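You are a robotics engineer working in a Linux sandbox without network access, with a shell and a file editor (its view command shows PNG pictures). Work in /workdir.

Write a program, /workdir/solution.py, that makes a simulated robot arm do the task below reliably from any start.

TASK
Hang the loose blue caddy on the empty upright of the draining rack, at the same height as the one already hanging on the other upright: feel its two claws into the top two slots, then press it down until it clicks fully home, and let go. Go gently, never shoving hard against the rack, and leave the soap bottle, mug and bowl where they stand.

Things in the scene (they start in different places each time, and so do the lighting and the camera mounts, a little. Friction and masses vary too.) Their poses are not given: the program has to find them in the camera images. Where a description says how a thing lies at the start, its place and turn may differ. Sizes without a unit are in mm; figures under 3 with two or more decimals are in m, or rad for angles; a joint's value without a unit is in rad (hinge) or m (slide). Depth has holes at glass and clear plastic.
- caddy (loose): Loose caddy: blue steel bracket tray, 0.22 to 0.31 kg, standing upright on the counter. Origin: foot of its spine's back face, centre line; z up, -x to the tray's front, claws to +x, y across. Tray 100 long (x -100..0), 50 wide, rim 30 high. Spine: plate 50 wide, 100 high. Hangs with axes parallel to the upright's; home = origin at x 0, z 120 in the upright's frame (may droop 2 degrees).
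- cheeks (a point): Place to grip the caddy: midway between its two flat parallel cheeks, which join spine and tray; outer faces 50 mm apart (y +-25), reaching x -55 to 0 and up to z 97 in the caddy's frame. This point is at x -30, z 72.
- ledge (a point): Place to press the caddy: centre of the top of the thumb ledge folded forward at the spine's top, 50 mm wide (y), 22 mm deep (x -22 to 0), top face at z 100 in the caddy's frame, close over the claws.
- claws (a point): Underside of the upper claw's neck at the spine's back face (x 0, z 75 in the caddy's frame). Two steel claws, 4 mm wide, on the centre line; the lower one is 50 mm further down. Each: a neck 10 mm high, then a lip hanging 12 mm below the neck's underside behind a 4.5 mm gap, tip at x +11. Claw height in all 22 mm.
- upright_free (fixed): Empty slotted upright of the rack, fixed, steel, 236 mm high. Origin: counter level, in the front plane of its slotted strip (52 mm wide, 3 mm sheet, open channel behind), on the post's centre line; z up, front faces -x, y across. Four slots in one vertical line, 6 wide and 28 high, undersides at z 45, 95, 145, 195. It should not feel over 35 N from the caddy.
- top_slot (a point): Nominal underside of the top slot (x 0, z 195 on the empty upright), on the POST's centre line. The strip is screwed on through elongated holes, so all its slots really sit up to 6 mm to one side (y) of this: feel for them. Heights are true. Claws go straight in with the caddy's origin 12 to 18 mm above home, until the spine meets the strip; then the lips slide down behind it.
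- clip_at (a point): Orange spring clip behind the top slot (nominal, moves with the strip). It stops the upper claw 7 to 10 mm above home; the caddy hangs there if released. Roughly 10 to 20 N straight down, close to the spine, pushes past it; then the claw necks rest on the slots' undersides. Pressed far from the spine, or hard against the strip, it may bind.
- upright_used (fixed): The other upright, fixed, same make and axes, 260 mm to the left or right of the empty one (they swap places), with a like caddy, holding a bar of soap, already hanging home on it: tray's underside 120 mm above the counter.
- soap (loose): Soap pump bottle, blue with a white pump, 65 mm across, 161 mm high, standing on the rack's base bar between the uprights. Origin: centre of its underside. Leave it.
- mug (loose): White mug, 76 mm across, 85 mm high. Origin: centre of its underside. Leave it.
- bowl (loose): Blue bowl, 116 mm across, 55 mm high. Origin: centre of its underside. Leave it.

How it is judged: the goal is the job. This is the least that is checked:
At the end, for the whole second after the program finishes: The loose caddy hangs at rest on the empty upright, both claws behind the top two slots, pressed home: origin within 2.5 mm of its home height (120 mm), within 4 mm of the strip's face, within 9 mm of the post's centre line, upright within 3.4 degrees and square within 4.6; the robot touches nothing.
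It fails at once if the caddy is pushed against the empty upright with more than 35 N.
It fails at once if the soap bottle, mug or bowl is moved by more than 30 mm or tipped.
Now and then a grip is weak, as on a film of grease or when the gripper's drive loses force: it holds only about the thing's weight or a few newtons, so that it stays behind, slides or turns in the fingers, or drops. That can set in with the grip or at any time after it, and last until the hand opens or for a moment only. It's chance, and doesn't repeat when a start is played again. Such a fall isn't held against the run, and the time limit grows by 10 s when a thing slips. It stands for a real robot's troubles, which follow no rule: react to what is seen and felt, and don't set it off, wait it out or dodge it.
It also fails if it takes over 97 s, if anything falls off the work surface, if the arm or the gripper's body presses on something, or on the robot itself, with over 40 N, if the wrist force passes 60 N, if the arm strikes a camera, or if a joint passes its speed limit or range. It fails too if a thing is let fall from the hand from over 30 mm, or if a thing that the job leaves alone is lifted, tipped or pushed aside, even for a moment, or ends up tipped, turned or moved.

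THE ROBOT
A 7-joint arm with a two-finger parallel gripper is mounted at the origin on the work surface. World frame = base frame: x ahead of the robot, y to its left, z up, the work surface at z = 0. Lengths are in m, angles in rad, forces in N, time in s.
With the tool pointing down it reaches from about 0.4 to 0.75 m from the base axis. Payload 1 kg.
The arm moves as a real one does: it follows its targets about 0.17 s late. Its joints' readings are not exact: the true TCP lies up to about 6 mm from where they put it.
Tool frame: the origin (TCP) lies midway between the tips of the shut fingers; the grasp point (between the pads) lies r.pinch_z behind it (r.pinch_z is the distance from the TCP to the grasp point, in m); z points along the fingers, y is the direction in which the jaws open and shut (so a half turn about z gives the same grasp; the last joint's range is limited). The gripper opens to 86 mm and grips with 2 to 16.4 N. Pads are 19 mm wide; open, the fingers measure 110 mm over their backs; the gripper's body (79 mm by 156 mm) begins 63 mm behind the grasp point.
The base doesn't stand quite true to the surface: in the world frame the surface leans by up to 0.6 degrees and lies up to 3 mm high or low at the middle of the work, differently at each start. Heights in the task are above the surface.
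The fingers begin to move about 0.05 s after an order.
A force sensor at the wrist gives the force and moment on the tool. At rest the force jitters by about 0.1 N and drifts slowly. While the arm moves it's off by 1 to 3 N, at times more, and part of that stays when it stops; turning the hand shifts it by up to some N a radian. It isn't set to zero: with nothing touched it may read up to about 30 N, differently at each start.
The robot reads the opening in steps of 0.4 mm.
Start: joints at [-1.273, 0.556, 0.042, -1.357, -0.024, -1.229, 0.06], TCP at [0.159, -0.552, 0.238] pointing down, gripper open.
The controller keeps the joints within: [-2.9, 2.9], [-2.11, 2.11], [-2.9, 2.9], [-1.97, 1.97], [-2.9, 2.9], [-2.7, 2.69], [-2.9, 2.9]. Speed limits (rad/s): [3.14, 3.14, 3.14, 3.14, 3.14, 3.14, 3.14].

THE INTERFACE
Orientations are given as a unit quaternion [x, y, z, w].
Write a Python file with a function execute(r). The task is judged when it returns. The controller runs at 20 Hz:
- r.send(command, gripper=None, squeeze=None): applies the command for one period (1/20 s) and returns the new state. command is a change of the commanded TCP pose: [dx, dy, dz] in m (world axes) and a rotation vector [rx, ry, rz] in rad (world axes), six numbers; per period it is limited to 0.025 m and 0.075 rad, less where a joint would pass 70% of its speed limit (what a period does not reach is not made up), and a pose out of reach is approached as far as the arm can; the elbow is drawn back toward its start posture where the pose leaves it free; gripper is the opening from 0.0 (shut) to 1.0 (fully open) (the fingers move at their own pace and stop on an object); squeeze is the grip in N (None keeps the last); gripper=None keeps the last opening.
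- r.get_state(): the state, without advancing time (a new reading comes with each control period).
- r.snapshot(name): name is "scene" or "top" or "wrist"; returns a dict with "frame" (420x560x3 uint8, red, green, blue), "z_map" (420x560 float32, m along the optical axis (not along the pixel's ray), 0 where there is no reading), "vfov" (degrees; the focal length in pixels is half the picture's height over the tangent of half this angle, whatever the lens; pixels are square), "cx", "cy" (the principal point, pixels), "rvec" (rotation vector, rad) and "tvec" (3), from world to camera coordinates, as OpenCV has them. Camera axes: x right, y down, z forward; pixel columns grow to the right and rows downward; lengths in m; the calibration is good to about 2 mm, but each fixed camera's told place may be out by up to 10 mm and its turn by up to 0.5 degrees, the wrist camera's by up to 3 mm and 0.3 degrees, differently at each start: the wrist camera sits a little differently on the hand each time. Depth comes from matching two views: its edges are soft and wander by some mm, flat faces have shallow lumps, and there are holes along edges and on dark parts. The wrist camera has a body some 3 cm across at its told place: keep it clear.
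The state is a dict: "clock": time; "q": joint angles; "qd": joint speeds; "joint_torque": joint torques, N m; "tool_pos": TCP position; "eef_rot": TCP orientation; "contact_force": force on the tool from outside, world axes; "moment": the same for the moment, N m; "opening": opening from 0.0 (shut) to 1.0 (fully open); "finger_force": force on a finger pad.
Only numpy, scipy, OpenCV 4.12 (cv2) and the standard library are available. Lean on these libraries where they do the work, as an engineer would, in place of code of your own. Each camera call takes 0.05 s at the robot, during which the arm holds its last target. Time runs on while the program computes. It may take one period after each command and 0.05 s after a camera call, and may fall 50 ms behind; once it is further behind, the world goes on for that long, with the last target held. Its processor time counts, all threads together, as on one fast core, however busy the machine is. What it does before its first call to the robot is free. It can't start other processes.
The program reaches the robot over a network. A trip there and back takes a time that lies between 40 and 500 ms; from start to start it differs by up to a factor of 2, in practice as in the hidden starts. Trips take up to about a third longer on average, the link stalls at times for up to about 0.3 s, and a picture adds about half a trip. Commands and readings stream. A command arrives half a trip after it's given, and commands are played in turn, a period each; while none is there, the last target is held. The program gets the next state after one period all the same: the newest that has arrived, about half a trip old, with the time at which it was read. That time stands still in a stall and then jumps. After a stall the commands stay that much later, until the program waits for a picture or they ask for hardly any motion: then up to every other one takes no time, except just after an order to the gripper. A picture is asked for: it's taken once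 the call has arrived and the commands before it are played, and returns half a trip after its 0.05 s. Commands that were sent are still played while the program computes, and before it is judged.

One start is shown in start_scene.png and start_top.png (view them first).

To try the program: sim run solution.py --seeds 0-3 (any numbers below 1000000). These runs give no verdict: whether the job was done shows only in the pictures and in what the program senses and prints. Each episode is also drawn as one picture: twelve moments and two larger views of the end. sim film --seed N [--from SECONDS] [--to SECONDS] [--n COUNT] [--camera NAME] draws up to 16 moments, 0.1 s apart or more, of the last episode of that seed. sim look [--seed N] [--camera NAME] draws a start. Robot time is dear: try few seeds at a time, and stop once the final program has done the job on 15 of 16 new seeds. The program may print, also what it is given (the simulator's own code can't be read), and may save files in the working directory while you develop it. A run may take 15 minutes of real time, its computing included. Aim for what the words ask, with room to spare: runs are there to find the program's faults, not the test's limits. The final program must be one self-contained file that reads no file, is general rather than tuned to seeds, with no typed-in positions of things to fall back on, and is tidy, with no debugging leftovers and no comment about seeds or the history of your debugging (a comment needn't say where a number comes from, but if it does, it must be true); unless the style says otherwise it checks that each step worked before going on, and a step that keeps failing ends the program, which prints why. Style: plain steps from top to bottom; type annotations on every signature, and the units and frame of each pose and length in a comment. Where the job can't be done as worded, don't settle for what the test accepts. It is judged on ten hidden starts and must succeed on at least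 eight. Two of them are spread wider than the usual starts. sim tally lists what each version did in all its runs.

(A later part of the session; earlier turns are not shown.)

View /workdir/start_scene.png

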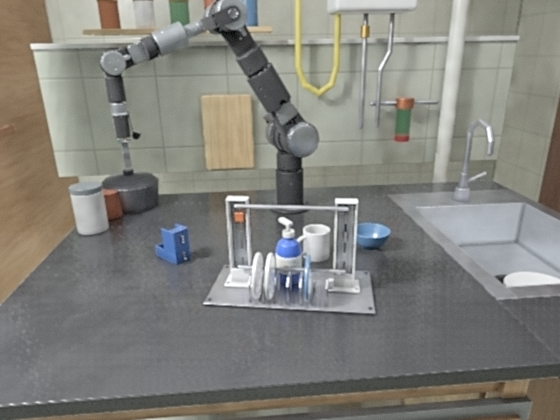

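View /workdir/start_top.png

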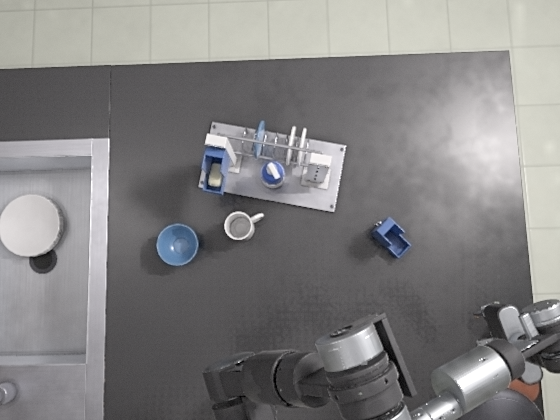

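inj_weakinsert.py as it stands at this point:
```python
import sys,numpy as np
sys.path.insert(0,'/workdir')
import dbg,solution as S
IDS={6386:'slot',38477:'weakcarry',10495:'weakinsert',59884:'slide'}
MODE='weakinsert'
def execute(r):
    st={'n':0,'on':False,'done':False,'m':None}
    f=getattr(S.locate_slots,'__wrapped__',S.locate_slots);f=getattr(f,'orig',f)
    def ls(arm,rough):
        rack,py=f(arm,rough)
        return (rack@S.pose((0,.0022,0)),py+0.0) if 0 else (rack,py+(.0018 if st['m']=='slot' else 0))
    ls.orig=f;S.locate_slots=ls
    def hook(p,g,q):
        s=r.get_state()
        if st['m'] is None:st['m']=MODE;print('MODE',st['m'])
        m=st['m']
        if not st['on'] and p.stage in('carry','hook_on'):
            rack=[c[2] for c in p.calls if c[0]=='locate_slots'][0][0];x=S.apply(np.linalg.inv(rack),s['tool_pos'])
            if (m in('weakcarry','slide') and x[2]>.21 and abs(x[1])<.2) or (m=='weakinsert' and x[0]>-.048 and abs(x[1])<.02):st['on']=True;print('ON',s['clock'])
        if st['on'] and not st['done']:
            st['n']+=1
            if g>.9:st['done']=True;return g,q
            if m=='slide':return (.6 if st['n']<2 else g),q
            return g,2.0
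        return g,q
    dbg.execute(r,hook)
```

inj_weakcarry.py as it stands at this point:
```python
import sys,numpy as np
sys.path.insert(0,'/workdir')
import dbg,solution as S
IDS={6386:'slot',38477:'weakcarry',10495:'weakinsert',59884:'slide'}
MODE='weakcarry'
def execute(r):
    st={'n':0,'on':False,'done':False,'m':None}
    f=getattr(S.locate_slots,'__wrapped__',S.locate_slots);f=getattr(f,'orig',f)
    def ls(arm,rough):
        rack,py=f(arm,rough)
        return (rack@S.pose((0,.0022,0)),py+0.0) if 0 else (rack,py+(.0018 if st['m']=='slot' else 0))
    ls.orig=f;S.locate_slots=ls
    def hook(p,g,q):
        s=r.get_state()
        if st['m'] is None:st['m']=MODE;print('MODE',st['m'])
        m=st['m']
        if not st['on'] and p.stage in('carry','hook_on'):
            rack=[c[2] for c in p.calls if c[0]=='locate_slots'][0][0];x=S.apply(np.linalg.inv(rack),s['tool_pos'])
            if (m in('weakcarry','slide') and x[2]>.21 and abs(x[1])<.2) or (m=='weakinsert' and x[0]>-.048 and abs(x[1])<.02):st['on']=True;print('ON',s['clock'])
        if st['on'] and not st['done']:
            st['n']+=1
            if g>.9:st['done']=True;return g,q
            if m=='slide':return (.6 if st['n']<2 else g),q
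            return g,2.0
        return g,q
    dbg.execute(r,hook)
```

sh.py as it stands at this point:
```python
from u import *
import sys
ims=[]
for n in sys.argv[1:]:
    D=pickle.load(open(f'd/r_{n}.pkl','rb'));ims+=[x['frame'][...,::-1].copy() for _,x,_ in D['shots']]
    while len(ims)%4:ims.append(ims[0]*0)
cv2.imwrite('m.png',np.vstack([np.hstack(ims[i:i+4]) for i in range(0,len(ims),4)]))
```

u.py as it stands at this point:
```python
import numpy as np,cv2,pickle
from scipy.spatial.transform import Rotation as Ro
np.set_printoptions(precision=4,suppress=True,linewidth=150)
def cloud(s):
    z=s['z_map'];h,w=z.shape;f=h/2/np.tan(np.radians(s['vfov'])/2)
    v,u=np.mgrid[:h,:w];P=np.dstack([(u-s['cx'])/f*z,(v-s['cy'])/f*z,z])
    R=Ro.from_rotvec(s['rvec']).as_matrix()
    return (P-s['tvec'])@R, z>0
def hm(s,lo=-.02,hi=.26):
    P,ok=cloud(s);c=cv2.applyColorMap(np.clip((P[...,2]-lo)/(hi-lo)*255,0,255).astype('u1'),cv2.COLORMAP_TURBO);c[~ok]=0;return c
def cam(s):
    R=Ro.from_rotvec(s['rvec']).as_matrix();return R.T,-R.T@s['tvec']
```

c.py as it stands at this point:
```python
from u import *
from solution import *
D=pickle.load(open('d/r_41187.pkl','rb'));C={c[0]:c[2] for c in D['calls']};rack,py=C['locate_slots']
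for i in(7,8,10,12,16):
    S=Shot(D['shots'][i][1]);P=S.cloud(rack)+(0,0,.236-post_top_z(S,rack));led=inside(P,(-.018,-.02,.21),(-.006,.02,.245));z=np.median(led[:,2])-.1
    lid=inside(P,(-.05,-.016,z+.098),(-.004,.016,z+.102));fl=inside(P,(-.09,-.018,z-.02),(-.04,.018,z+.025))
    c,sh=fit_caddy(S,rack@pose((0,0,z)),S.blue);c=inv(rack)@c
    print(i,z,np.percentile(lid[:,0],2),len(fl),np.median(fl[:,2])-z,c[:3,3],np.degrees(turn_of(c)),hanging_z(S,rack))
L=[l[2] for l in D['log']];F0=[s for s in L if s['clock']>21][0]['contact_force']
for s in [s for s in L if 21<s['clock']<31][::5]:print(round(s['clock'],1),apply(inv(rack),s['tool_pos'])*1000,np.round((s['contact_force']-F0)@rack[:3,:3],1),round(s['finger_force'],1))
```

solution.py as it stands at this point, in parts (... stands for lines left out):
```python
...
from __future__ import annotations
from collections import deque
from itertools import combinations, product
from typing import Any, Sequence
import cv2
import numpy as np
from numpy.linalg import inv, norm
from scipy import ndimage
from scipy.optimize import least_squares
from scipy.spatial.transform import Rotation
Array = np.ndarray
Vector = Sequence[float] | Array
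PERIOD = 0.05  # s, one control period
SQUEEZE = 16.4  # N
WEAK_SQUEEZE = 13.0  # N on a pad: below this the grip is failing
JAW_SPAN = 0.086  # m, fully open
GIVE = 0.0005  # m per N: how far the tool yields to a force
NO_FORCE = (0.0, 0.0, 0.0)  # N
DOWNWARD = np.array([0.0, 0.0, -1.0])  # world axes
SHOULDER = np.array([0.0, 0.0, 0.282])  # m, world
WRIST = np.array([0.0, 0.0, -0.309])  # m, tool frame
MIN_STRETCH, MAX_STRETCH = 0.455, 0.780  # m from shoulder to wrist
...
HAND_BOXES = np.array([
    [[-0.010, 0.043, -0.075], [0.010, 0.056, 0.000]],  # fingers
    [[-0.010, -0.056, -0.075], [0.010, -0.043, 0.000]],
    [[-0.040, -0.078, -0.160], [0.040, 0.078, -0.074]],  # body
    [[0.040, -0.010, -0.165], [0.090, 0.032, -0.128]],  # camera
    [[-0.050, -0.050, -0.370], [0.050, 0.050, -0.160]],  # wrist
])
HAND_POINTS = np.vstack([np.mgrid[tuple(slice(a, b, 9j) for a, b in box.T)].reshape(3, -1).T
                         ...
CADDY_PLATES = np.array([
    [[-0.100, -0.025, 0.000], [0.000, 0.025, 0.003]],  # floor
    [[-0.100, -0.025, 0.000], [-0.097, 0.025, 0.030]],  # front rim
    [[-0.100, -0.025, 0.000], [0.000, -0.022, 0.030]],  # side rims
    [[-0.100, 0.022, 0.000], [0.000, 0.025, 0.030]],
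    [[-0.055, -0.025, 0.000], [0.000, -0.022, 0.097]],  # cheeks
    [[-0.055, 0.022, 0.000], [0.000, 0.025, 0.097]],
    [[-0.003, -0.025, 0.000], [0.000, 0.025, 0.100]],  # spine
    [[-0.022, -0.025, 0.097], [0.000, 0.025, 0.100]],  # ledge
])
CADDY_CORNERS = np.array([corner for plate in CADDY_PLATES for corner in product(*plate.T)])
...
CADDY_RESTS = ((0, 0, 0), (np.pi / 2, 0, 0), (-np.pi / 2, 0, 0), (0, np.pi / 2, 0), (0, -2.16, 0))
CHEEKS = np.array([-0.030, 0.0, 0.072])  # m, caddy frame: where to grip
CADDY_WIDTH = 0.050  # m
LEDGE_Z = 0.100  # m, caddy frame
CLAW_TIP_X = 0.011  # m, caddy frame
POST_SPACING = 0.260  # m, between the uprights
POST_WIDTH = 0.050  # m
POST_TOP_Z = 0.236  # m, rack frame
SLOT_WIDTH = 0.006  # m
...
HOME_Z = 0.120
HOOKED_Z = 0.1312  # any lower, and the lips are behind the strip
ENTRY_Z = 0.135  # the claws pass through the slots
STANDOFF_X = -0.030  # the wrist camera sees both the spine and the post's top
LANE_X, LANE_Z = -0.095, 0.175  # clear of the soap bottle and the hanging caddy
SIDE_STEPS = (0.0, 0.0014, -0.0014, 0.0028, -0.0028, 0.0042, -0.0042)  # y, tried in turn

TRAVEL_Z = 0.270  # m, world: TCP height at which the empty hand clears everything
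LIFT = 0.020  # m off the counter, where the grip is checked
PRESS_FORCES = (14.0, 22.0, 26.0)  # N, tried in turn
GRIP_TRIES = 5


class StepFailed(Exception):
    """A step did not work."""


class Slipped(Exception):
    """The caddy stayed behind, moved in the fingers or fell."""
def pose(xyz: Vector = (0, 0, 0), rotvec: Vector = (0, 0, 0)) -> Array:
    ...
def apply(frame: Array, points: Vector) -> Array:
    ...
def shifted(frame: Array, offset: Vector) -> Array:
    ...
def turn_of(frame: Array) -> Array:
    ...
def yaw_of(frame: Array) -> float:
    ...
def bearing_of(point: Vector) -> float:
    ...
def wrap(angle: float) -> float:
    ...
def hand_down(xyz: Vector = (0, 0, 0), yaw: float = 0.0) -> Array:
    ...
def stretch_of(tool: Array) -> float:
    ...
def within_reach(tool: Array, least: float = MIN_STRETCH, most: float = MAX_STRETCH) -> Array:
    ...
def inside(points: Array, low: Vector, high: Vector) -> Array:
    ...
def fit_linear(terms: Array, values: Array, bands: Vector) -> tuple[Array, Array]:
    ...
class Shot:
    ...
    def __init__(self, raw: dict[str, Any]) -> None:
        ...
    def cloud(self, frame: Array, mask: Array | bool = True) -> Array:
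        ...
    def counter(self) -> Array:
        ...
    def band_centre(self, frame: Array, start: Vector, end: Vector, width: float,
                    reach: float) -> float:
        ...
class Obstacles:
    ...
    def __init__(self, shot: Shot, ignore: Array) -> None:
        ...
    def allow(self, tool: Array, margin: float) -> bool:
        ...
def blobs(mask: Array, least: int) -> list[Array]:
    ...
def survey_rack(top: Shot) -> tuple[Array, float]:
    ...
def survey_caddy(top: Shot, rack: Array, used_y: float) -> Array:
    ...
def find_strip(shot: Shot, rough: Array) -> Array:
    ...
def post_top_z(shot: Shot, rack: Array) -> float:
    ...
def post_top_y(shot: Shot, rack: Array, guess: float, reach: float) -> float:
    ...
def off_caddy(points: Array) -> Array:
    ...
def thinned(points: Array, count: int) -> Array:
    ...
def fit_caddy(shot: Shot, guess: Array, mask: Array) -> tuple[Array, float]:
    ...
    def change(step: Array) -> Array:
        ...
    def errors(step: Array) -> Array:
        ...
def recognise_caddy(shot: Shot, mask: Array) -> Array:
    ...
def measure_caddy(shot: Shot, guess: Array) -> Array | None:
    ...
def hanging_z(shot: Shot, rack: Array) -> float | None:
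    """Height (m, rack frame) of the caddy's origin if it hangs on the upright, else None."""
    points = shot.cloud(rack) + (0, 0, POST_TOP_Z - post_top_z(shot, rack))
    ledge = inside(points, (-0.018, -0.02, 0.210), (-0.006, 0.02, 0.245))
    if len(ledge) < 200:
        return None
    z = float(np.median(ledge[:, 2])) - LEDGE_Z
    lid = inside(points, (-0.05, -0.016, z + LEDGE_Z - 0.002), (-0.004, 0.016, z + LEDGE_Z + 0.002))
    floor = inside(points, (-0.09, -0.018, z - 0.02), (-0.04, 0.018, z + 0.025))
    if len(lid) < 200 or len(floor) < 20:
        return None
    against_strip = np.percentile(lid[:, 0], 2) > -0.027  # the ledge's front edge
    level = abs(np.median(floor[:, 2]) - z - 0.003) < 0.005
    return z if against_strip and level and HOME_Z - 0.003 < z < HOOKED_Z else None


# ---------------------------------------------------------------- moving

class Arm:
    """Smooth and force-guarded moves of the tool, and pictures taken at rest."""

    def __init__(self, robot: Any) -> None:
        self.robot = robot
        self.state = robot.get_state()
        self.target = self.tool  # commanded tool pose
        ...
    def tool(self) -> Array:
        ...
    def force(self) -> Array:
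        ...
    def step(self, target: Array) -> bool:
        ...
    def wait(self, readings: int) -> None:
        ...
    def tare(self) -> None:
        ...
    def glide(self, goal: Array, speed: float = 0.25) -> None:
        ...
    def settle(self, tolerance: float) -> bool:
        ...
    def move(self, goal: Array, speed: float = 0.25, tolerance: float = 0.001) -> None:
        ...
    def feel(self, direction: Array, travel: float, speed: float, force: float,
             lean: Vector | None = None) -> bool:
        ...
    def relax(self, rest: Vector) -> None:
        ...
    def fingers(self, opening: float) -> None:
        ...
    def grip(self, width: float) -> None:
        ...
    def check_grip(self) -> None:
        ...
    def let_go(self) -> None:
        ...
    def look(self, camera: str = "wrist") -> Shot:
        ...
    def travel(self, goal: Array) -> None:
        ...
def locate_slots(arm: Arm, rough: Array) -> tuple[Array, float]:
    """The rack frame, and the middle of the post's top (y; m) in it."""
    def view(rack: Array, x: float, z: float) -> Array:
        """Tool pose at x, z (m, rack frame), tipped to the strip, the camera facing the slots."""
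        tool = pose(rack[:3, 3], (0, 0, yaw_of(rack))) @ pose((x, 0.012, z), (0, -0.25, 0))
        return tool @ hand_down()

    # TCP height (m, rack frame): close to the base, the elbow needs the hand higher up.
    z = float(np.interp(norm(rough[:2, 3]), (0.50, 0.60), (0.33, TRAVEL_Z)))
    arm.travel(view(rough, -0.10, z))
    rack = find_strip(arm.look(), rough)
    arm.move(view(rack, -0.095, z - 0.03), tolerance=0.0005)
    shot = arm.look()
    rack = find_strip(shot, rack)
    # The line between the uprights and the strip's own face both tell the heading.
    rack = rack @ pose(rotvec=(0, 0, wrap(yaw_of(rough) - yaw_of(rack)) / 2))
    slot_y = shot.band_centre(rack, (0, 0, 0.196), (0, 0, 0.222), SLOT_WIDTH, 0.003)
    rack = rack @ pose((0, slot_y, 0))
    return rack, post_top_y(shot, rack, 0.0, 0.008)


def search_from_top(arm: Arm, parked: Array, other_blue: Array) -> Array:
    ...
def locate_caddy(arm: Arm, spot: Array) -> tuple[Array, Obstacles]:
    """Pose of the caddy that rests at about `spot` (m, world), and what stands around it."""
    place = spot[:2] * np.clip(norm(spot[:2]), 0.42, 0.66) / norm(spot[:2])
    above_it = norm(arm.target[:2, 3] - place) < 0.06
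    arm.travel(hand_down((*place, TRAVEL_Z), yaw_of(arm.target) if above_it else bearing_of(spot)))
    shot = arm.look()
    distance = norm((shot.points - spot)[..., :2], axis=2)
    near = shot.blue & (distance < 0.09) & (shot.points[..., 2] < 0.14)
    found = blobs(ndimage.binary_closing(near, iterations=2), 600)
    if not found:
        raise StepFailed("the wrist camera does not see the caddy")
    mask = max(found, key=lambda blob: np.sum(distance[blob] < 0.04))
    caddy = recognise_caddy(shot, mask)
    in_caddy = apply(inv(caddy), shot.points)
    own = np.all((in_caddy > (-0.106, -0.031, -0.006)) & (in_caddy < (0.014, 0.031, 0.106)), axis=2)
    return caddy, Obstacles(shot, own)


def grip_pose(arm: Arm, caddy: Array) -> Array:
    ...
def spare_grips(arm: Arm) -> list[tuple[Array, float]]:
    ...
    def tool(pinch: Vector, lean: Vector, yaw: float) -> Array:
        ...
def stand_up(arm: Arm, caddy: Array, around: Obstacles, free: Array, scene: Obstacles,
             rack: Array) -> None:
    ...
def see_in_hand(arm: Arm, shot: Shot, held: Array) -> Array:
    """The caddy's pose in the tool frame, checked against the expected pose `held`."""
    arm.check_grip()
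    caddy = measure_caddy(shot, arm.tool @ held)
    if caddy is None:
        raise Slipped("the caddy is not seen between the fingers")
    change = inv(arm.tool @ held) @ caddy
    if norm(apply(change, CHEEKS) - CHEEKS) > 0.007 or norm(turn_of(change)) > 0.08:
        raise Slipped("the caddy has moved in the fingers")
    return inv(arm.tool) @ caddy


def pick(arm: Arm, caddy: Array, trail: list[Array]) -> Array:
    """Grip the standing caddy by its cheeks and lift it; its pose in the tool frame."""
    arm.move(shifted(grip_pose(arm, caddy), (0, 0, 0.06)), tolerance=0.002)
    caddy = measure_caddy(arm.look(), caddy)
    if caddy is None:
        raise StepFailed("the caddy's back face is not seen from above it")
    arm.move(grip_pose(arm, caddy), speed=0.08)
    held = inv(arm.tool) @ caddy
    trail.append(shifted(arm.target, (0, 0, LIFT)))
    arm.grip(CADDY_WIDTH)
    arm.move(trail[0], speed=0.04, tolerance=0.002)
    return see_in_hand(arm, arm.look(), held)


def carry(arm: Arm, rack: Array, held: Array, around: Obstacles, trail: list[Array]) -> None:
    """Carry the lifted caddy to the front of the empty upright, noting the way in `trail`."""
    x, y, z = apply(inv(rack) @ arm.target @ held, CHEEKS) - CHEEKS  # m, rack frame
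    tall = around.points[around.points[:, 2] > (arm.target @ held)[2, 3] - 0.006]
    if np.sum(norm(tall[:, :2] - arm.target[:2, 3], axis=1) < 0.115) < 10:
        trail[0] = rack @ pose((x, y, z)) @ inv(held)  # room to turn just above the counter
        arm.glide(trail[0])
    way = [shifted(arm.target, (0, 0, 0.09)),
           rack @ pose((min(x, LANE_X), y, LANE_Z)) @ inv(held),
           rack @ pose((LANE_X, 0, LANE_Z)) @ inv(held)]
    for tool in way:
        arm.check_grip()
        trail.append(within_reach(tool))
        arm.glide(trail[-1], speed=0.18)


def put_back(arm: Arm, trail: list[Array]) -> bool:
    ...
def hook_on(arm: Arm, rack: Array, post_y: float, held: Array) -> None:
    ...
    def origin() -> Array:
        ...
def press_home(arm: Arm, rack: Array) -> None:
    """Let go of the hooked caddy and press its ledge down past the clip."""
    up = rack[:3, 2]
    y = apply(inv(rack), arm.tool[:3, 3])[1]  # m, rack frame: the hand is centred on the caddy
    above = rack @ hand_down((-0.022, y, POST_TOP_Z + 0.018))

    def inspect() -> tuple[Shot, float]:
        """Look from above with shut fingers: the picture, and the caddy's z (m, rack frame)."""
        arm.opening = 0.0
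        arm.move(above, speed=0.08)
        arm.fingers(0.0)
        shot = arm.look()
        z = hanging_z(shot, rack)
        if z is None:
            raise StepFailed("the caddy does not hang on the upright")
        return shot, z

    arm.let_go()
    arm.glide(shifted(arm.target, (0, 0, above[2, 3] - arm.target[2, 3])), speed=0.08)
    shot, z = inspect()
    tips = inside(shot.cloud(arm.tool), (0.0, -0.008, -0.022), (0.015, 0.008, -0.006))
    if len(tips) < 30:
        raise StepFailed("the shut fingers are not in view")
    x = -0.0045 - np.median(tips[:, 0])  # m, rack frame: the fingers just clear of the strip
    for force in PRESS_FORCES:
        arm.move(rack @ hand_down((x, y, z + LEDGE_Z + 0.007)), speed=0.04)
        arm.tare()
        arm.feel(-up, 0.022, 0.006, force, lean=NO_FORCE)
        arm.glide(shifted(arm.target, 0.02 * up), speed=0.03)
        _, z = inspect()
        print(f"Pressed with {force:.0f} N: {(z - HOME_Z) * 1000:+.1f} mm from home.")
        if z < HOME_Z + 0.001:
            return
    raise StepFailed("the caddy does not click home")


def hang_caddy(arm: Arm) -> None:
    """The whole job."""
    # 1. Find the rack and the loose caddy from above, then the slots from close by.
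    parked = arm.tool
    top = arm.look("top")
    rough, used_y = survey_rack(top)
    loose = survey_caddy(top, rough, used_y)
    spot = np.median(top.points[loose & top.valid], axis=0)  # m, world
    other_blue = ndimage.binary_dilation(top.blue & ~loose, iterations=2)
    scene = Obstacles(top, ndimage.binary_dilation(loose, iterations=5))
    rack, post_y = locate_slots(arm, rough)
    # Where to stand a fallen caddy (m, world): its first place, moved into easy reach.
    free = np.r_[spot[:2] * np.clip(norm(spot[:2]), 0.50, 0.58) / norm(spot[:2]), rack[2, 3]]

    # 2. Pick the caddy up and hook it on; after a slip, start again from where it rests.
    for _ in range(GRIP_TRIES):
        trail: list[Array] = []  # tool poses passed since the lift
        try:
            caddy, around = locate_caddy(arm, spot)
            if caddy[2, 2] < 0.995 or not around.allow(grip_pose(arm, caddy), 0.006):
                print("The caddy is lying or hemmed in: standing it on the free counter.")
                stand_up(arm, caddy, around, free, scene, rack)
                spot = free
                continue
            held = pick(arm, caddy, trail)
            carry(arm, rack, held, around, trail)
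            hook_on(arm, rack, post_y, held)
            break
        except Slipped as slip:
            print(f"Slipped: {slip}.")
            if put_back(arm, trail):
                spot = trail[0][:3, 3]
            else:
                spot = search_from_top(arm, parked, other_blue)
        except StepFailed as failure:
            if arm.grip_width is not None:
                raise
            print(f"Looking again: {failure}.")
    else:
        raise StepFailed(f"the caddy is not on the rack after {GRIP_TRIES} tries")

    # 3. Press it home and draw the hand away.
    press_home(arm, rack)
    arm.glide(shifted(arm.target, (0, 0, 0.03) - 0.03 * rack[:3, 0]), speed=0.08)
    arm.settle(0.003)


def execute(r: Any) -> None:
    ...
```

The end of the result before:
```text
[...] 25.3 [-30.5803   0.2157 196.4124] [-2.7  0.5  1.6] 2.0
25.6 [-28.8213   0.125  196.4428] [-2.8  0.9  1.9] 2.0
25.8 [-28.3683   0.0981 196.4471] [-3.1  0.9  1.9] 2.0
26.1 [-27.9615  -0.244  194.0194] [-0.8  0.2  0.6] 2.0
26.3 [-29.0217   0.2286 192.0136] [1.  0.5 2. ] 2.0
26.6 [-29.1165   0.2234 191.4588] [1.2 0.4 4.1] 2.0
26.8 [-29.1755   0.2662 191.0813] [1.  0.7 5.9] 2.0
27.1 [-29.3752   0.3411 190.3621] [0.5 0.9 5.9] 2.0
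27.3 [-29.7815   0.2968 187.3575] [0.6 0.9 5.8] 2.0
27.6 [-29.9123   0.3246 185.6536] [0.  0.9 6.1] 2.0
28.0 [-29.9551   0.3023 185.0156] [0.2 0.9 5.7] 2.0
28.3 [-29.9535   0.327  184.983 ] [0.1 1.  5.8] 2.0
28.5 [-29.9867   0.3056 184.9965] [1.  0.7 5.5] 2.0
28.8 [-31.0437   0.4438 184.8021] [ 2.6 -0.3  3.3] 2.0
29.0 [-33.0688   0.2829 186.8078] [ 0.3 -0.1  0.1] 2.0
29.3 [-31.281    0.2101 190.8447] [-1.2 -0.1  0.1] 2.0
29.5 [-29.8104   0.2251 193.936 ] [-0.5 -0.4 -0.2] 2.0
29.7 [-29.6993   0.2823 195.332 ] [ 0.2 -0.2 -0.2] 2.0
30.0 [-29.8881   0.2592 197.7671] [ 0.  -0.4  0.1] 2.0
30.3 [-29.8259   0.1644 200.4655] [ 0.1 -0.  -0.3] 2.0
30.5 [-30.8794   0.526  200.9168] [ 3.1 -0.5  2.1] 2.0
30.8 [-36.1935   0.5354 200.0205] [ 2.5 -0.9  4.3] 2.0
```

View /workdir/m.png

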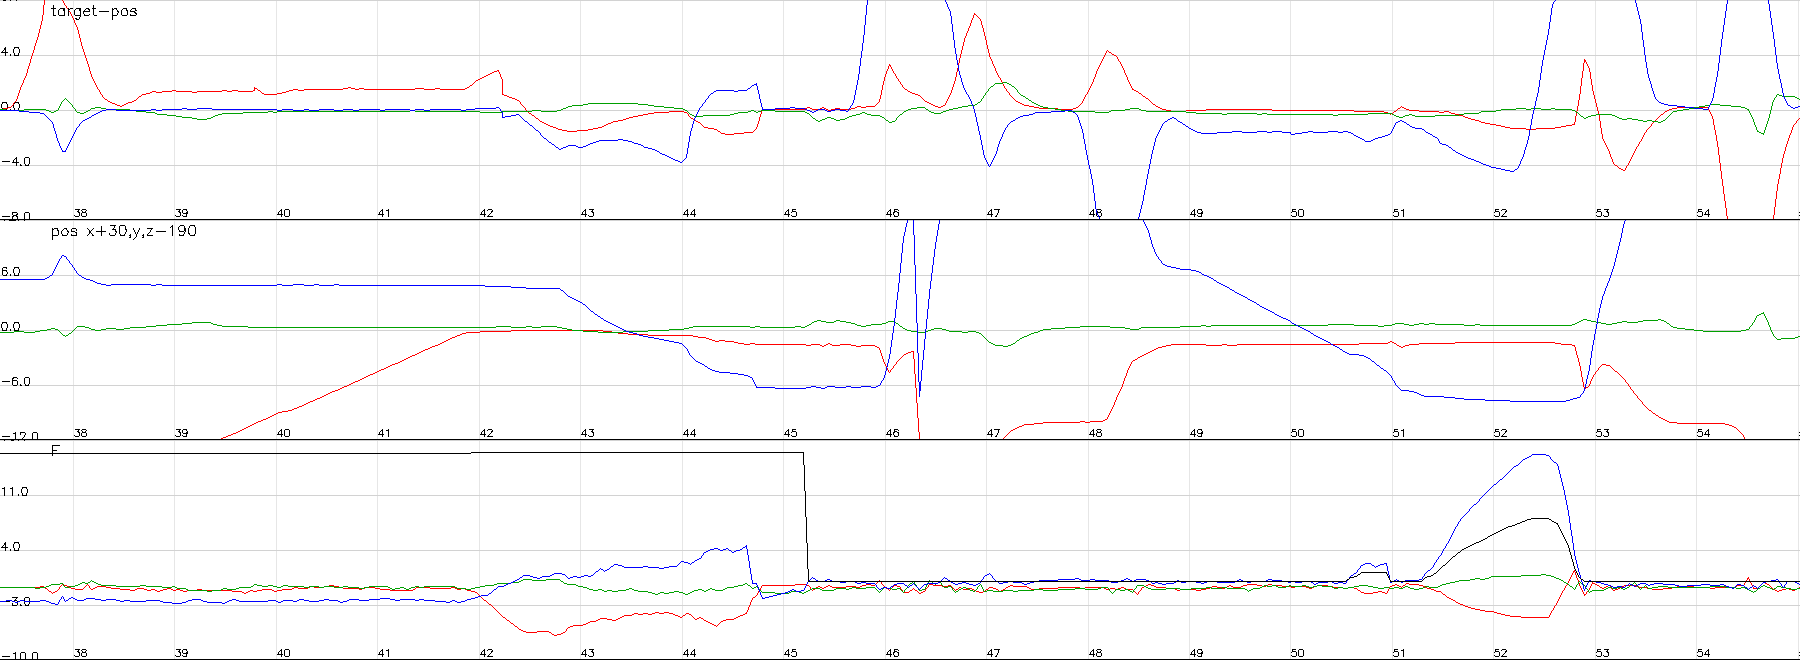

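```bash
cd /workdir; python3 - <<'E'
s=open('solution.py').read()
def rep(a,b,new):
    global s
    i=s.index(a);j=s.index(b,i) if b else len(s);s=s[:i]+new+s[j:]
def sub(a,b):
    global s
    assert a in s,a
    s=s.replace(a,b)
rep("    floor = inside(points","\n\n# ---------------------------------------------------------------- moving",'''    against_strip = len(lid) > 200 and np.percentile(lid[:, 0], 2) > -0.029  # its front edge
    return z if against_strip and HOME_Z - 0.003 < z < HOOKED_Z else None


def hangs_level(shot: Shot, rack: Array, z: float) -> bool:
    """Whether the tray's floor shows where it would for a level caddy at `z` (m, rack frame)."""
    floor = inside(shot.cloud(rack), (-0.09, -0.018, z - 0.02), (-0.04, 0.018, z + 0.025))
    return len(floor) > 20 and abs(np.median(floor[:, 2]) - z - 0.002) < 0.005
''')
sub('''    arm.check_grip()
    caddy = measure_caddy(shot, arm.tool''','''    caddy = measure_caddy(shot, arm.tool''')
sub('''    return see_in_hand(arm, arm.look(), held)''','''    arm.check_grip()
    return see_in_hand(arm, arm.look(), held)''')
sub('''        shot = arm.look()
        held = see_in_hand''','''        shot = arm.look()
        if hanging_z(shot, rack) is not None:
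            return  # it caught on the last try, and the fingers slid back along it
        held = see_in_hand''')
sub("way = [shifted(arm.target, (0, 0, 0.09)),","way = [shifted(arm.target, (0, 0, LANE_Z - z)),")
sub('''    y = apply(inv(rack), arm.tool[:3, 3])[1]  # m, rack frame: the hand is centred on the caddy
''','')
sub("(-0.022, y, POST_TOP_Z + 0.018)","(-0.022, 0, POST_TOP_Z + 0.018)");sub("hand_down((x, y, z + LEDGE_Z","hand_down((x, 0, z + LEDGE_Z")
sub('''        _, z = inspect()
''','''        shot, z = inspect()
''')
sub('''        if z < HOME_Z + 0.001:
            return
    raise StepFailed("the caddy does not click home")''','''        if z < HOME_Z + 0.001 and hangs_level(shot, rack, z):
            return
    raise StepFailed("the caddy does not click home and hang level")''')
sub('''                spot = trail[0][:3, 3]
            else:
                spot = search_from_top(arm, parked, other_blue)
''','''                spot = trail[0][:3, 3]
                continue
            spot = search_from_top(arm, parked, other_blue)
            x, y, z = apply(inv(rack), spot)  # m, rack frame
            if -0.11 < x < 0.02 and abs(y) < 0.04 and z > HOME_Z - 0.01:
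                arm.travel(rack @ hand_down((-0.03, 0, TRAVEL_Z)))  # it stayed on the upright
                break
''')
sub('''        trail: list[Array] = []  # tool''','''        if arm.state["clock"] > LAST_TRY_CLOCK:
            raise StepFailed("there is no time left for another try")
        trail: list[Array] = []  # tool''')
sub("GRIP_TRIES = 5\n","GRIP_TRIES = 5\nLAST_TRY_CLOCK = 85.0  # s: a try begun later cannot finish in time\n")
open('solution.py','w').write(s)
E
awk 'length>100' solution.py; sim run inj_weakinsert.py --seeds 22; sim run inj_weakcarry.py --seeds 24
```

```text
seed 22: ran (40.0 s, 0.96 s of it while the program computed)
  peaks (forces smoothed over 0.04 s; joint_speed as a share of its limit): {'wrist_N': 17.21, 'joint_speed': 0.35}
  printed:
    MODE weakinsert
      [8.0] locate_slots done (array([ 0.655, -0.085, -0.004]), 0.063, 0.0018)
      [9.7] locate_caddy done (array([ 0.495, -0.136, -0.001]), 1.28, array([ 0.  , -0.01,  1.  ]))
      [15.6] inhand [-0.5  0.  11.8] [ 0.11  0.01 -0.71]
      [15.6] pick done 
      [18.9] carry done 
      [21.0] onrack None
      [21.1] inhand [-1.  -0.2 12.5] [-0.06  0.12 -0.54]
    ON 21.9667
      [28.3] onrack 0.12790569949369401
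      [28.3] hook_on done 
      [31.2] onrack 0.1279205943663709
      [37.6] onrack 0.11947929355903444
    Pressed with 14 N: -0.5 mm from home.
      [37.6] press_home done 
    The caddy hangs home.
    id 41187
seed 22 drawn, picture: /workdir/pics/film_34_22.png
1 run
seed 24: ran (41.31 s, 2.58 s of it while the program computed)
  peaks (forces smoothed over 0.04 s; joint_speed as a share of its limit): {'wrist_N': 4.97, 'joint_speed': 0.37}
  printed:
    MODE weakcarry
      [8.1] locate_slots done (array([0.59 , 0.123, 0.004]), 0.005, 0.0052)
      [11.8] locate_caddy done (array([ 0.534, -0.367, -0.002]), 1.4, array([-0.04, -0.01,  1.  ]))
      [18.4] inhand [-0.6  2.8 11.9] [-1.61 -0.49  0.36]
      [18.4] pick done 
    ON 23.5333
      [24.2] carry done 
      [26.6] onrack None
      [26.6] see_in_hand raised Slipped('the caddy is not seen between the fingers')
      [26.6] hook_on raised Slipped('the caddy is not seen between the fingers')
    Slipped: the caddy is not seen between the fingers.
      [28.1] put_back done 
      [32.8] search_from_top done 
      [36.5] locate_caddy raised StepFailed("the caddy's pose cannot be made out")
    Looking again: the caddy's pose cannot be made out.
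      [37.6] locate_caddy raised StepFailed("the caddy's pose cannot be made out")
    Looking again: the caddy's pose cannot be made out.
      [38.7] locate_caddy raised StepFailed("the caddy's pose cannot be made out")
    Looking again: the caddy's pose cannot be made out.
      [39.9] locate_caddy raised StepFailed("the caddy's pose cannot be made out")
    Looking again: the caddy's pose cannot be made out.
    Stopped: the caddy is not on the rack after 5 tries.
    id 58243
seed 24 drawn, picture: /workdir/pics/film_35_24.png
1 run
```

```bash
cd /workdir; python3 sh.py 58243; cat > c.py <<'E'
from u import *
from solution import *
for n in (58243,27927):
  D=pickle.load(open(f'd/r_{n}.pkl','rb'));C={c[0]:c[2] for c in D['calls']};rack,py=C['locate_slots']
  _,x,s=D['shots'][6];S=Shot(x);T=pose(s['tool_pos'],Ro.from_quat(s['eef_rot']).as_rotvec());c,sh=fit_caddy(S,T@C['pick'],S.blue);h=hand_down()@inv(T)@c;print(sh,apply(h,CHEEKS)*1000,np.degrees(turn_of(h)))
E
python3 c.py
```

View /workdir/m.png

```text
0.7435897435897436 [-5.6388  2.5976 16.5346] [ -0.1816 -13.433    0.2065]
0.9752851711026616 [2.7276 0.9925 6.6633] [-0.4511 -7.4394  1.3944]
```

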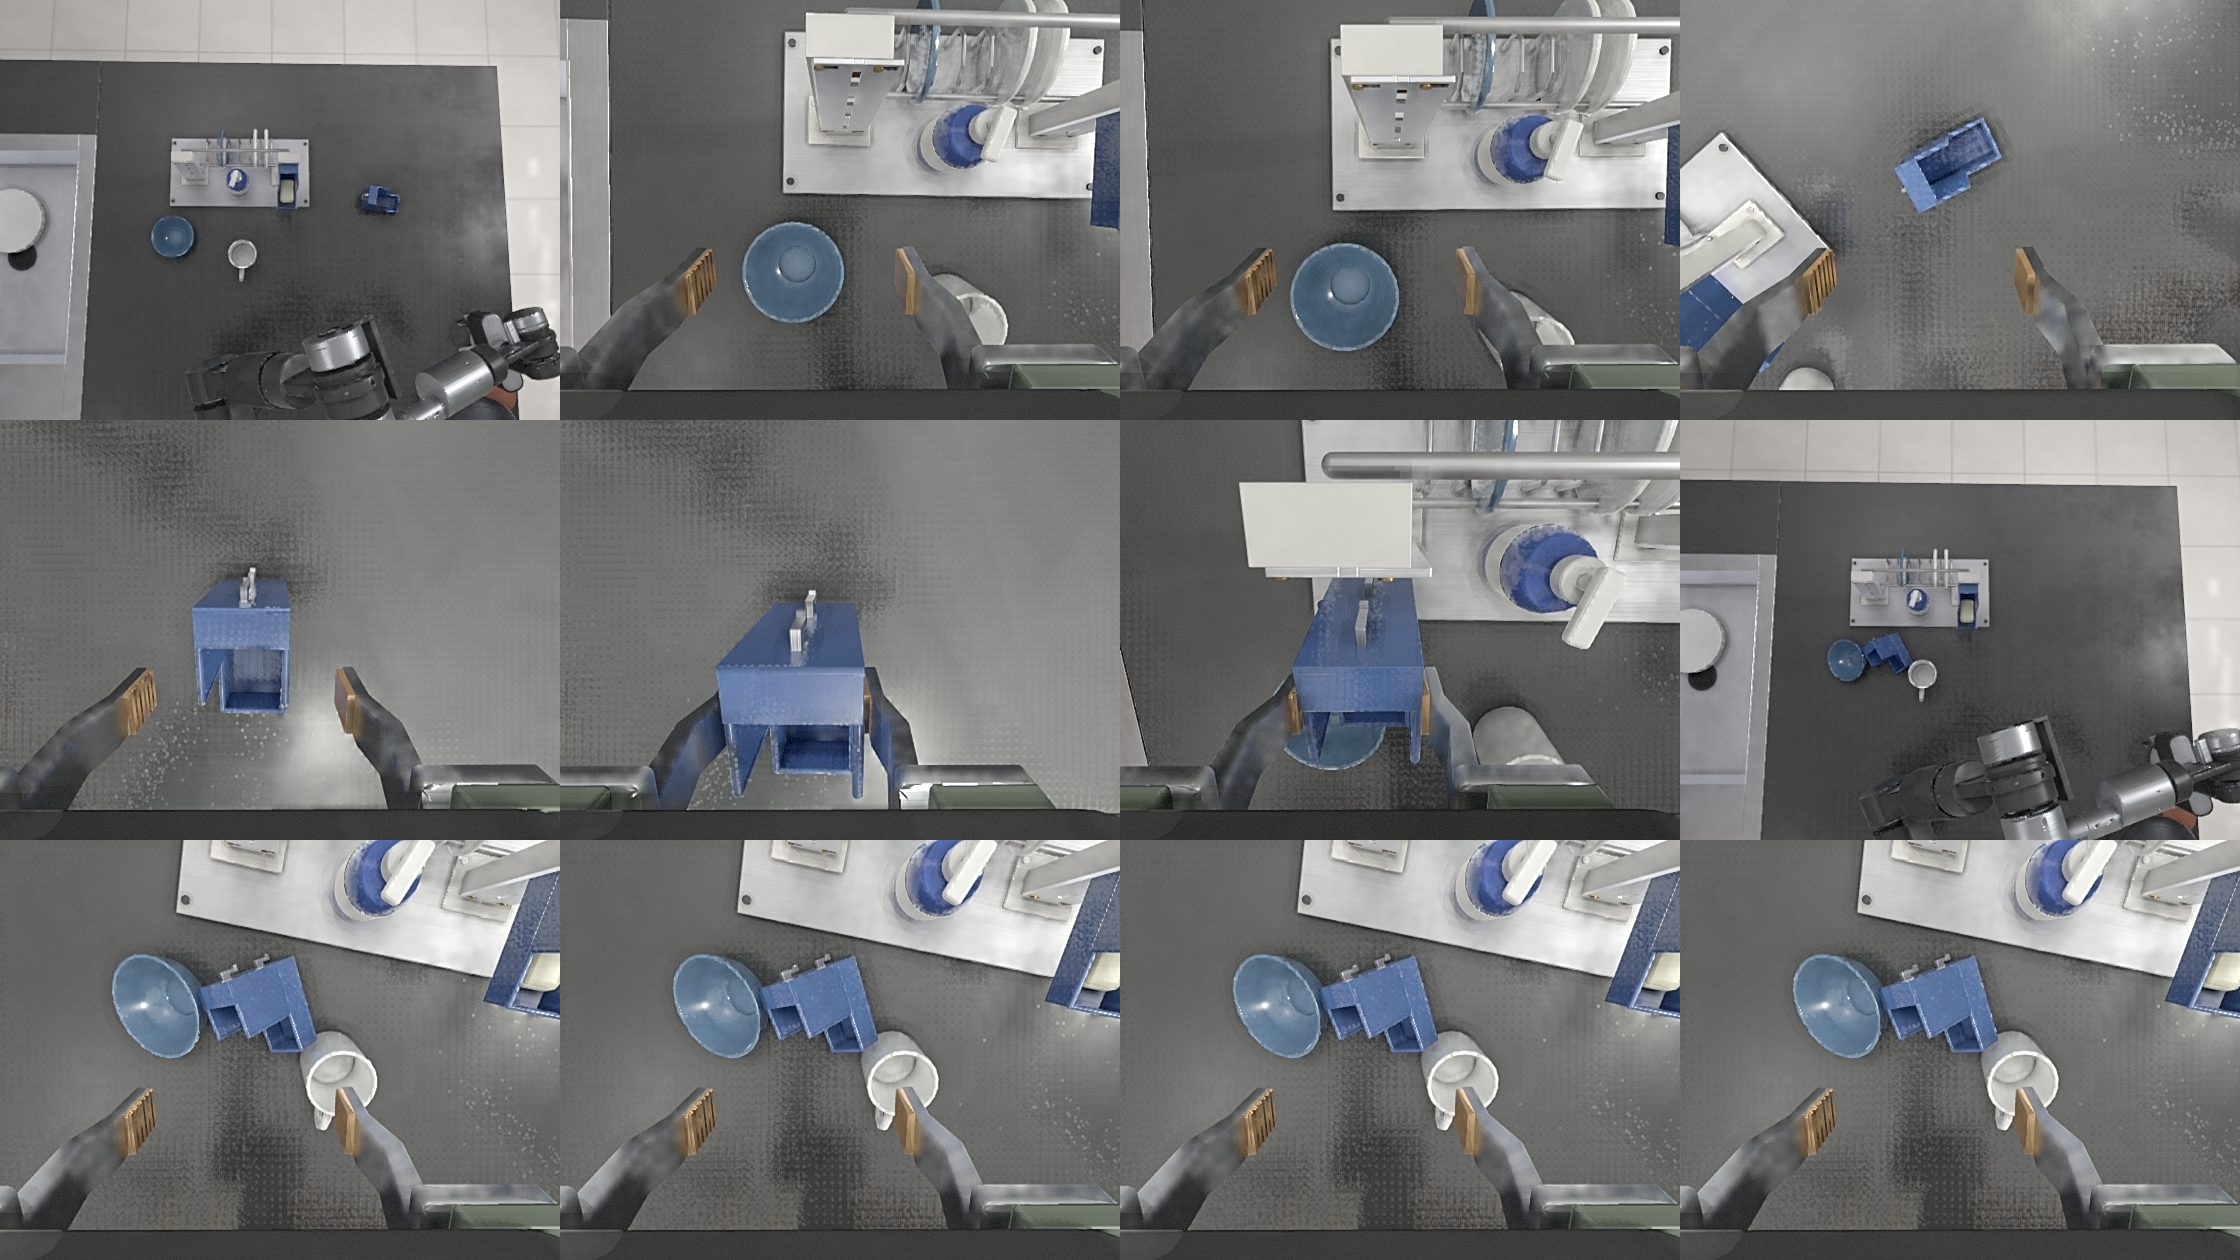

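```bash
cd /workdir; sed -n '315,600p' solution.py; python3 - <<'E'
import ast
t=ast.parse(open('solution.py').read())
for n in ast.walk(t):
    if isinstance(n,ast.FunctionDef):
        if n.returns is None or any(a.annotation is None and a.arg!='self' for a in n.args.args):print('missing',n.name)
src=open('solution.py').read()
import re
for n in t.body:
    for nm in ([n.name] if hasattr(n,'name') else [x.id for tg in getattr(n,'targets',[]) for x in ast.walk(tg) if isinstance(x,ast.Name)]):
        if len(re.findall(r'\b'+nm+r'\b',src))<2:print('unused',nm)
E
```

```text


def off_caddy(points: Array) -> Array:
    """Signed distance (m) of points (m, caddy frame) from the caddy's surface."""
    middles, halves = CADDY_PLATES.mean(axis=1), np.ptp(CADDY_PLATES, axis=1) / 2
    beyond = np.abs(points[:, None] - middles) - halves
    return (norm(np.maximum(beyond, 0), axis=2) + np.minimum(beyond.max(axis=2), 0)).min(axis=1)


def thinned(points: Array, count: int) -> Array:
    """About `count` of the points, evenly picked."""
    return points[::max(1, len(points) // count)]


def fit_caddy(shot: Shot, guess: Array, mask: Array) -> tuple[Array, float]:
    """Caddy pose that fits the masked pixels near `guess`, and the share of them it explains."""
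    points = thinned(shot.cloud(guess, ndimage.binary_erosion(mask, np.ones((3, 3)))), 3000)
    points = thinned(points[off_caddy(points) < 0.03], 500)
    if len(points) < 100:
        return guess, 0.0

    def change(step: Array) -> Array:
        return pose(CHEEKS + step[:3], step[3:] * 20) @ pose(-CHEEKS)

    def errors(step: Array) -> Array:
        return off_caddy(apply(inv(change(step)), points))

    step = np.zeros(6)
    for scale in (0.003, 0.0007):
        step = least_squares(errors, step, loss="cauchy", f_scale=scale, x_scale=0.005,
                             max_nfev=12, xtol=1e-3, ftol=1e-3).x
    return guess @ change(step), float(np.mean(np.abs(errors(step)) < 0.002))


def recognise_caddy(shot: Shot, mask: Array) -> Array:
    """Pose of the caddy that shows in the masked pixels, whichever way it rests."""
    counter = shot.counter()
    points = thinned(shot.cloud(counter, ndimage.binary_erosion(mask, iterations=2)), 200)
    guesses = []
    for rest, yaw in product(CADDY_RESTS, np.radians(np.arange(0, 360, 12))):
        heading = pose(rotvec=(0, 0, yaw))
        low, high = np.percentile(apply(inv(heading), points), (1, 99), axis=0)
        corners = apply(pose(rotvec=rest), CADDY_CORNERS)
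        offset = (low + high - corners.min(axis=0) - corners.max(axis=0)) / 2
        offset[2] = high[2] - corners[:, 2].max()
        guess = heading @ pose(offset, rest)
        misfit = np.minimum(np.abs(off_caddy(apply(inv(guess), points))), 0.01).mean()
        airborne = abs(offset[2] + corners[:, 2].min())
        guesses.append((misfit + 0.05 * airborne, counter @ guess))
    guesses.sort(key=lambda guess: guess[0])
    caddy, share = max((fit_caddy(shot, guess, mask) for _, guess in guesses[:3]),
                       key=lambda fit: fit[1])
    if share < 0.7:
        raise StepFailed("the caddy's pose cannot be made out")
    return caddy


def measure_caddy(shot: Shot, guess: Array) -> Array | None:
    """Exact caddy pose from a view of its back face and ledge; None if they are not seen."""
    caddy, share = fit_caddy(shot, guess, shot.blue)
    if share < 0.6:
        return None
    for reach in (0.006, 0.003):  # m
        back = inside(shot.cloud(caddy), (-reach, -0.021, 0.010), (reach, 0.021, 0.092))
        back = back[np.abs(back[:, 1]) > 0.007]  # beside the claws
        if len(back) < 200:
            return None
        terms = np.c_[back[:, 1:], np.ones(len(back))]
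        (along_y, along_z, x), _ = fit_linear(terms, back[:, 0], (0.004, 0.001, 0.0006))
        caddy = caddy @ pose((x, 0, 0), (0, along_z, -along_y))
        ledge = inside(shot.cloud(caddy), (-0.018, -0.02, LEDGE_Z - reach),
                       (-0.004, 0.02, LEDGE_Z + reach))
        if len(ledge) < 200:
            return None
        caddy = caddy @ pose((0, 0, np.median(ledge[:, 2]) - LEDGE_Z))
        y = shot.band_centre(caddy, (-0.012, 0, LEDGE_Z), (-0.001, 0, LEDGE_Z), CADDY_WIDTH, reach)
        foot_y = shot.band_centre(caddy, (0, y, 0.010), (0, y, 0.030), CADDY_WIDTH, 0.003)
        lean = (y - foot_y) / (LEDGE_Z - 0.020)
        caddy = caddy @ pose((0, y - lean * LEDGE_Z, 0), (-lean, 0, 0))
    return caddy


def hanging_z(shot: Shot, rack: Array) -> float | None:
    """Height (m, rack frame) of the caddy's origin if it hangs on the upright, else None."""
    points = shot.cloud(rack) + (0, 0, POST_TOP_Z - post_top_z(shot, rack))
    ledge = inside(points, (-0.018, -0.02, 0.210), (-0.006, 0.02, 0.245))
    if len(ledge) < 200:
        return None
    z = float(np.median(ledge[:, 2])) - LEDGE_Z
    lid = inside(points, (-0.05, -0.016, z + LEDGE_Z - 0.002), (-0.004, 0.016, z + LEDGE_Z + 0.002))
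    against_strip = len(lid) > 200 and np.percentile(lid[:, 0], 2) > -0.029  # its front edge
    return z if against_strip and HOME_Z - 0.003 < z < HOOKED_Z else None


def hangs_level(shot: Shot, rack: Array, z: float) -> bool:
    """Whether the tray's floor shows where it would for a level caddy at `z` (m, rack frame)."""
    floor = inside(shot.cloud(rack), (-0.09, -0.018, z - 0.02), (-0.04, 0.018, z + 0.025))
    return len(floor) > 20 and abs(np.median(floor[:, 2]) - z - 0.002) < 0.005


# ---------------------------------------------------------------- moving

class Arm:
    """Smooth and force-guarded moves of the tool, and pictures taken at rest."""

    def __init__(self, robot: Any) -> None:
        self.robot = robot
        self.state = robot.get_state()
        self.target = self.tool  # commanded tool pose
        self.opening = 1.0  # commanded, 0 to 1
        self.grip_width: float | None = None  # m between the fingers while they hold the caddy
        self.zero = np.zeros(3)  # N, world axes: the force reading when nothing is touched
        self.history: deque[dict[str, Any]] = deque([self.state], maxlen=8)

    @property
    def tool(self) -> Array:
        """Measured tool pose."""
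        return pose(self.state["tool_pos"], Rotation.from_quat(self.state["eef_rot"]).as_rotvec())

    @property
    def force(self) -> Array:
        """Force (N, world axes) on the tool since the last `tare`."""
        return self.state["contact_force"] - self.zero

    def step(self, target: Array) -> bool:
        """Command `target` for one period; True if a fresh reading came back."""
        command = np.r_[target[:3, 3] - self.target[:3, 3], turn_of(target @ inv(self.target))]
        self.state = self.robot.send(command, gripper=self.opening, squeeze=SQUEEZE)
        self.target = target
        fresh = self.state["clock"] > self.history[-1]["clock"]
        if fresh:
            self.history.append(self.state)
        if self.grip_width and self.state["opening"] * JAW_SPAN < self.grip_width - 0.008:
            self.grip_width = None
            raise Slipped("the caddy left the fingers")
        return fresh

    def wait(self, readings: int) -> None:
        """Hold the target until so many fresh readings have come."""
        while readings > 0:
            readings -= self.step(self.target)

    def tare(self) -> None:
        """Take the present force as zero."""
        self.zero = np.mean([state["contact_force"] for state in list(self.history)[-4:]], axis=0)

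    def glide(self, goal: Array, speed: float = 0.25) -> None:
        """Command a smooth straight move to `goal` at a mean `speed` (m/s).

        The hand turns the way round that keeps the last joint off its stops, and rises
        where the line passes too close to the base for the elbow.
        """
        start = self.target
        way = goal[:3, 3] - start[:3, 3]
        bearings = bearing_of(start[:3, 3]), bearing_of(goal[:3, 3])
        twist = -self.state["q"][6]
        twist += wrap(yaw_of(start) - bearings[0] - twist)
        spin = wrap(yaw_of(goal) - bearings[1]) - twist + bearings[1] - bearings[0]
        if abs(wrap(spin)) < 0.2:
            spin = wrap(spin)
        tilt = turn_of(inv(pose(rotvec=(0, 0, spin)) @ start) @ goal)
        duration = max(norm(way) / speed, abs(spin) / 0.85, norm(tilt) / 0.5, 0.4)
        bounds = MIN_STRETCH, MAX_STRETCH, stretch_of(start), stretch_of(goal)
        for part in np.linspace(0, 1, int(duration / PERIOD) + 2)[1:]:
            part = part * part * (3 - 2 * part)
            target = pose(rotvec=(0, 0, spin * part)) @ start @ pose(rotvec=tilt * part)
            target[:3, 3] = start[:3, 3] + way * part
            self.step(within_reach(target, min(bounds), max(bounds)))

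    def settle(self, tolerance: float) -> bool:
        """Wait for the tool to rest; True if it is within `tolerance` (m) of its target."""
        for count in range(60):
            self.wait(1)
            places = np.array([state["tool_pos"] for state in self.history])
            if (count >= 3 and norm(places[-3:] - self.target[:3, 3], axis=1).max() < tolerance
                    and norm(turn_of(inv(self.target) @ self.tool)) < 0.005):
                return True
            if count >= 14 and norm(np.ptp(places, axis=0)) < 0.00015:
                break
        return False

    def move(self, goal: Array, speed: float = 0.25, tolerance: float = 0.001) -> None:
        """Move through free space and come to rest within `tolerance` (m) of `goal`."""
        for _ in range(3):
            self.glide(goal, speed)
            if self.settle(tolerance):
                return
            self.target = self.tool
        if norm(self.tool[:3, 3] - goal[:3, 3]) > 0.003:
            raise StepFailed(f"the arm does not reach {np.round(goal[:3, 3], 3)}")

    def feel(self, direction: Array, travel: float, speed: float, force: float,
             lean: Vector | None = None) -> bool:
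        """Creep along `direction` (world) until `force` (N) opposes; False after `travel` (m).

        The pace falls from `speed` (m/s) as the force builds up. With `lean` (N, world
        axes), the tool gives way sideways so as to push that way with about that force.
        """
        start = self.state["tool_pos"]
        lead = self.target[:3, 3] - start
        ahead = lead @ direction
        aside = lead - ahead * direction
        fresh = True
        for _ in range(int((2 * travel / speed + 6) / PERIOD)):
            opposing = -self.force @ direction
            if opposing > force:
                return True
            if (self.state["tool_pos"] - start) @ direction > travel:
                return False
            if fresh:
                ahead += speed * PERIOD * np.clip(1.3 - opposing / force, 0.3, 1)
            if lean is not None:
                excess = self.force + opposing * direction + lean
                aside += 0.2 * (GIVE * (excess - np.clip(excess, -0.7, 0.7)) - aside)
            place = start + ahead * direction + aside
            fresh = self.step(shifted(self.target, place - self.target[:3, 3]))
        return False

    def relax(self, rest: Vector) -> None:
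        """Give way until the force on the tool is close to `rest` (N, world axes)."""
        for count in range(20):
            excess = self.force - rest
            place = self.state["tool_pos"] + GIVE * excess
            self.step(shifted(self.target, 0.3 * (place - self.target[:3, 3])))
            if count >= 5 and (norm(excess) < 2.5 or excess[2] < 0):
                break
        self.step(shifted(self.target, self.state["tool_pos"] - self.target[:3, 3]))

    def fingers(self, opening: float) -> None:
        """Send the fingers toward `opening` (0 to 1) and wait until they stand still."""
        self.opening = opening
        before = self.state["opening"]
        for _ in range(40):
            self.wait(1)
            recent = [state["opening"] for state in self.history][-3:]
            moved = abs(recent[-1] - before) > 0.05 or abs(recent[-1] - opening) < 0.02
            if moved and np.ptp(recent) < 0.006:
                return

    def grip(self, width: float) -> None:
        """Close the fingers on the caddy where it is `width` (m) across."""
        self.fingers(0.0)
        self.grip_width = width

    def check_grip(self) -> None:
        """Raise `Slipped` if the pads have lost their force."""
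        if max(state["finger_force"] for state in list(self.history)[-4:]) < WEAK_SQUEEZE:
            raise Slipped("the grip has gone weak")

    def let_go(self) -> None:
        """Open the fingers."""
        self.grip_width = None
        self.fingers(1.0)

    def look(self, camera: str = "wrist") -> Shot:
        """Take a picture."""
        shot = Shot(self.robot.snapshot(camera))
        self.wait(1)
        return shot

    def travel(self, goal: Array) -> None:
        """Bring the empty hand to `goal`: up, across above everything, and down."""
        if self.target[2, 3] < TRAVEL_Z - 0.04:
            self.glide(within_reach(shifted(self.target, (0, 0, TRAVEL_Z - self.target[2, 3]))))
        if goal[2, 3] < TRAVEL_Z:
            self.glide(shifted(goal, (0, 0, TRAVEL_Z - goal[2, 3])))
        self.move(goal)


# ---------------------------------------------------------------- the steps

def locate_slots(arm: Arm, rough: Array) -> tuple[Array, float]:
    """The rack frame, and the middle of the post's top (y; m) in it."""
    def view(rack: Array, x: float, z: float) -> Array:
        """Tool pose at x, z (m, rack frame), tipped to the strip, the camera facing the slots."""
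        tool = pose(rack[:3, 3], (0, 0, yaw_of(rack))) @ pose((x, 0.012, z), (0, -0.25, 0))
        return tool @ hand_down()

    # TCP height (m, rack frame): close to the base, the elbow needs the hand higher up.
    z = float(np.interp(norm(rough[:2, 3]), (0.50, 0.60), (0.33, TRAVEL_Z)))
    arm.travel(view(rough, -0.10, z))
    rack = find_strip(arm.look(), rough)
    arm.move(view(rack, -0.095, z - 0.03), tolerance=0.0005)
    shot = arm.look()
    rack = find_strip(shot, rack)
    # The line between the uprights and the strip's own face both tell the heading.
unused execute
```

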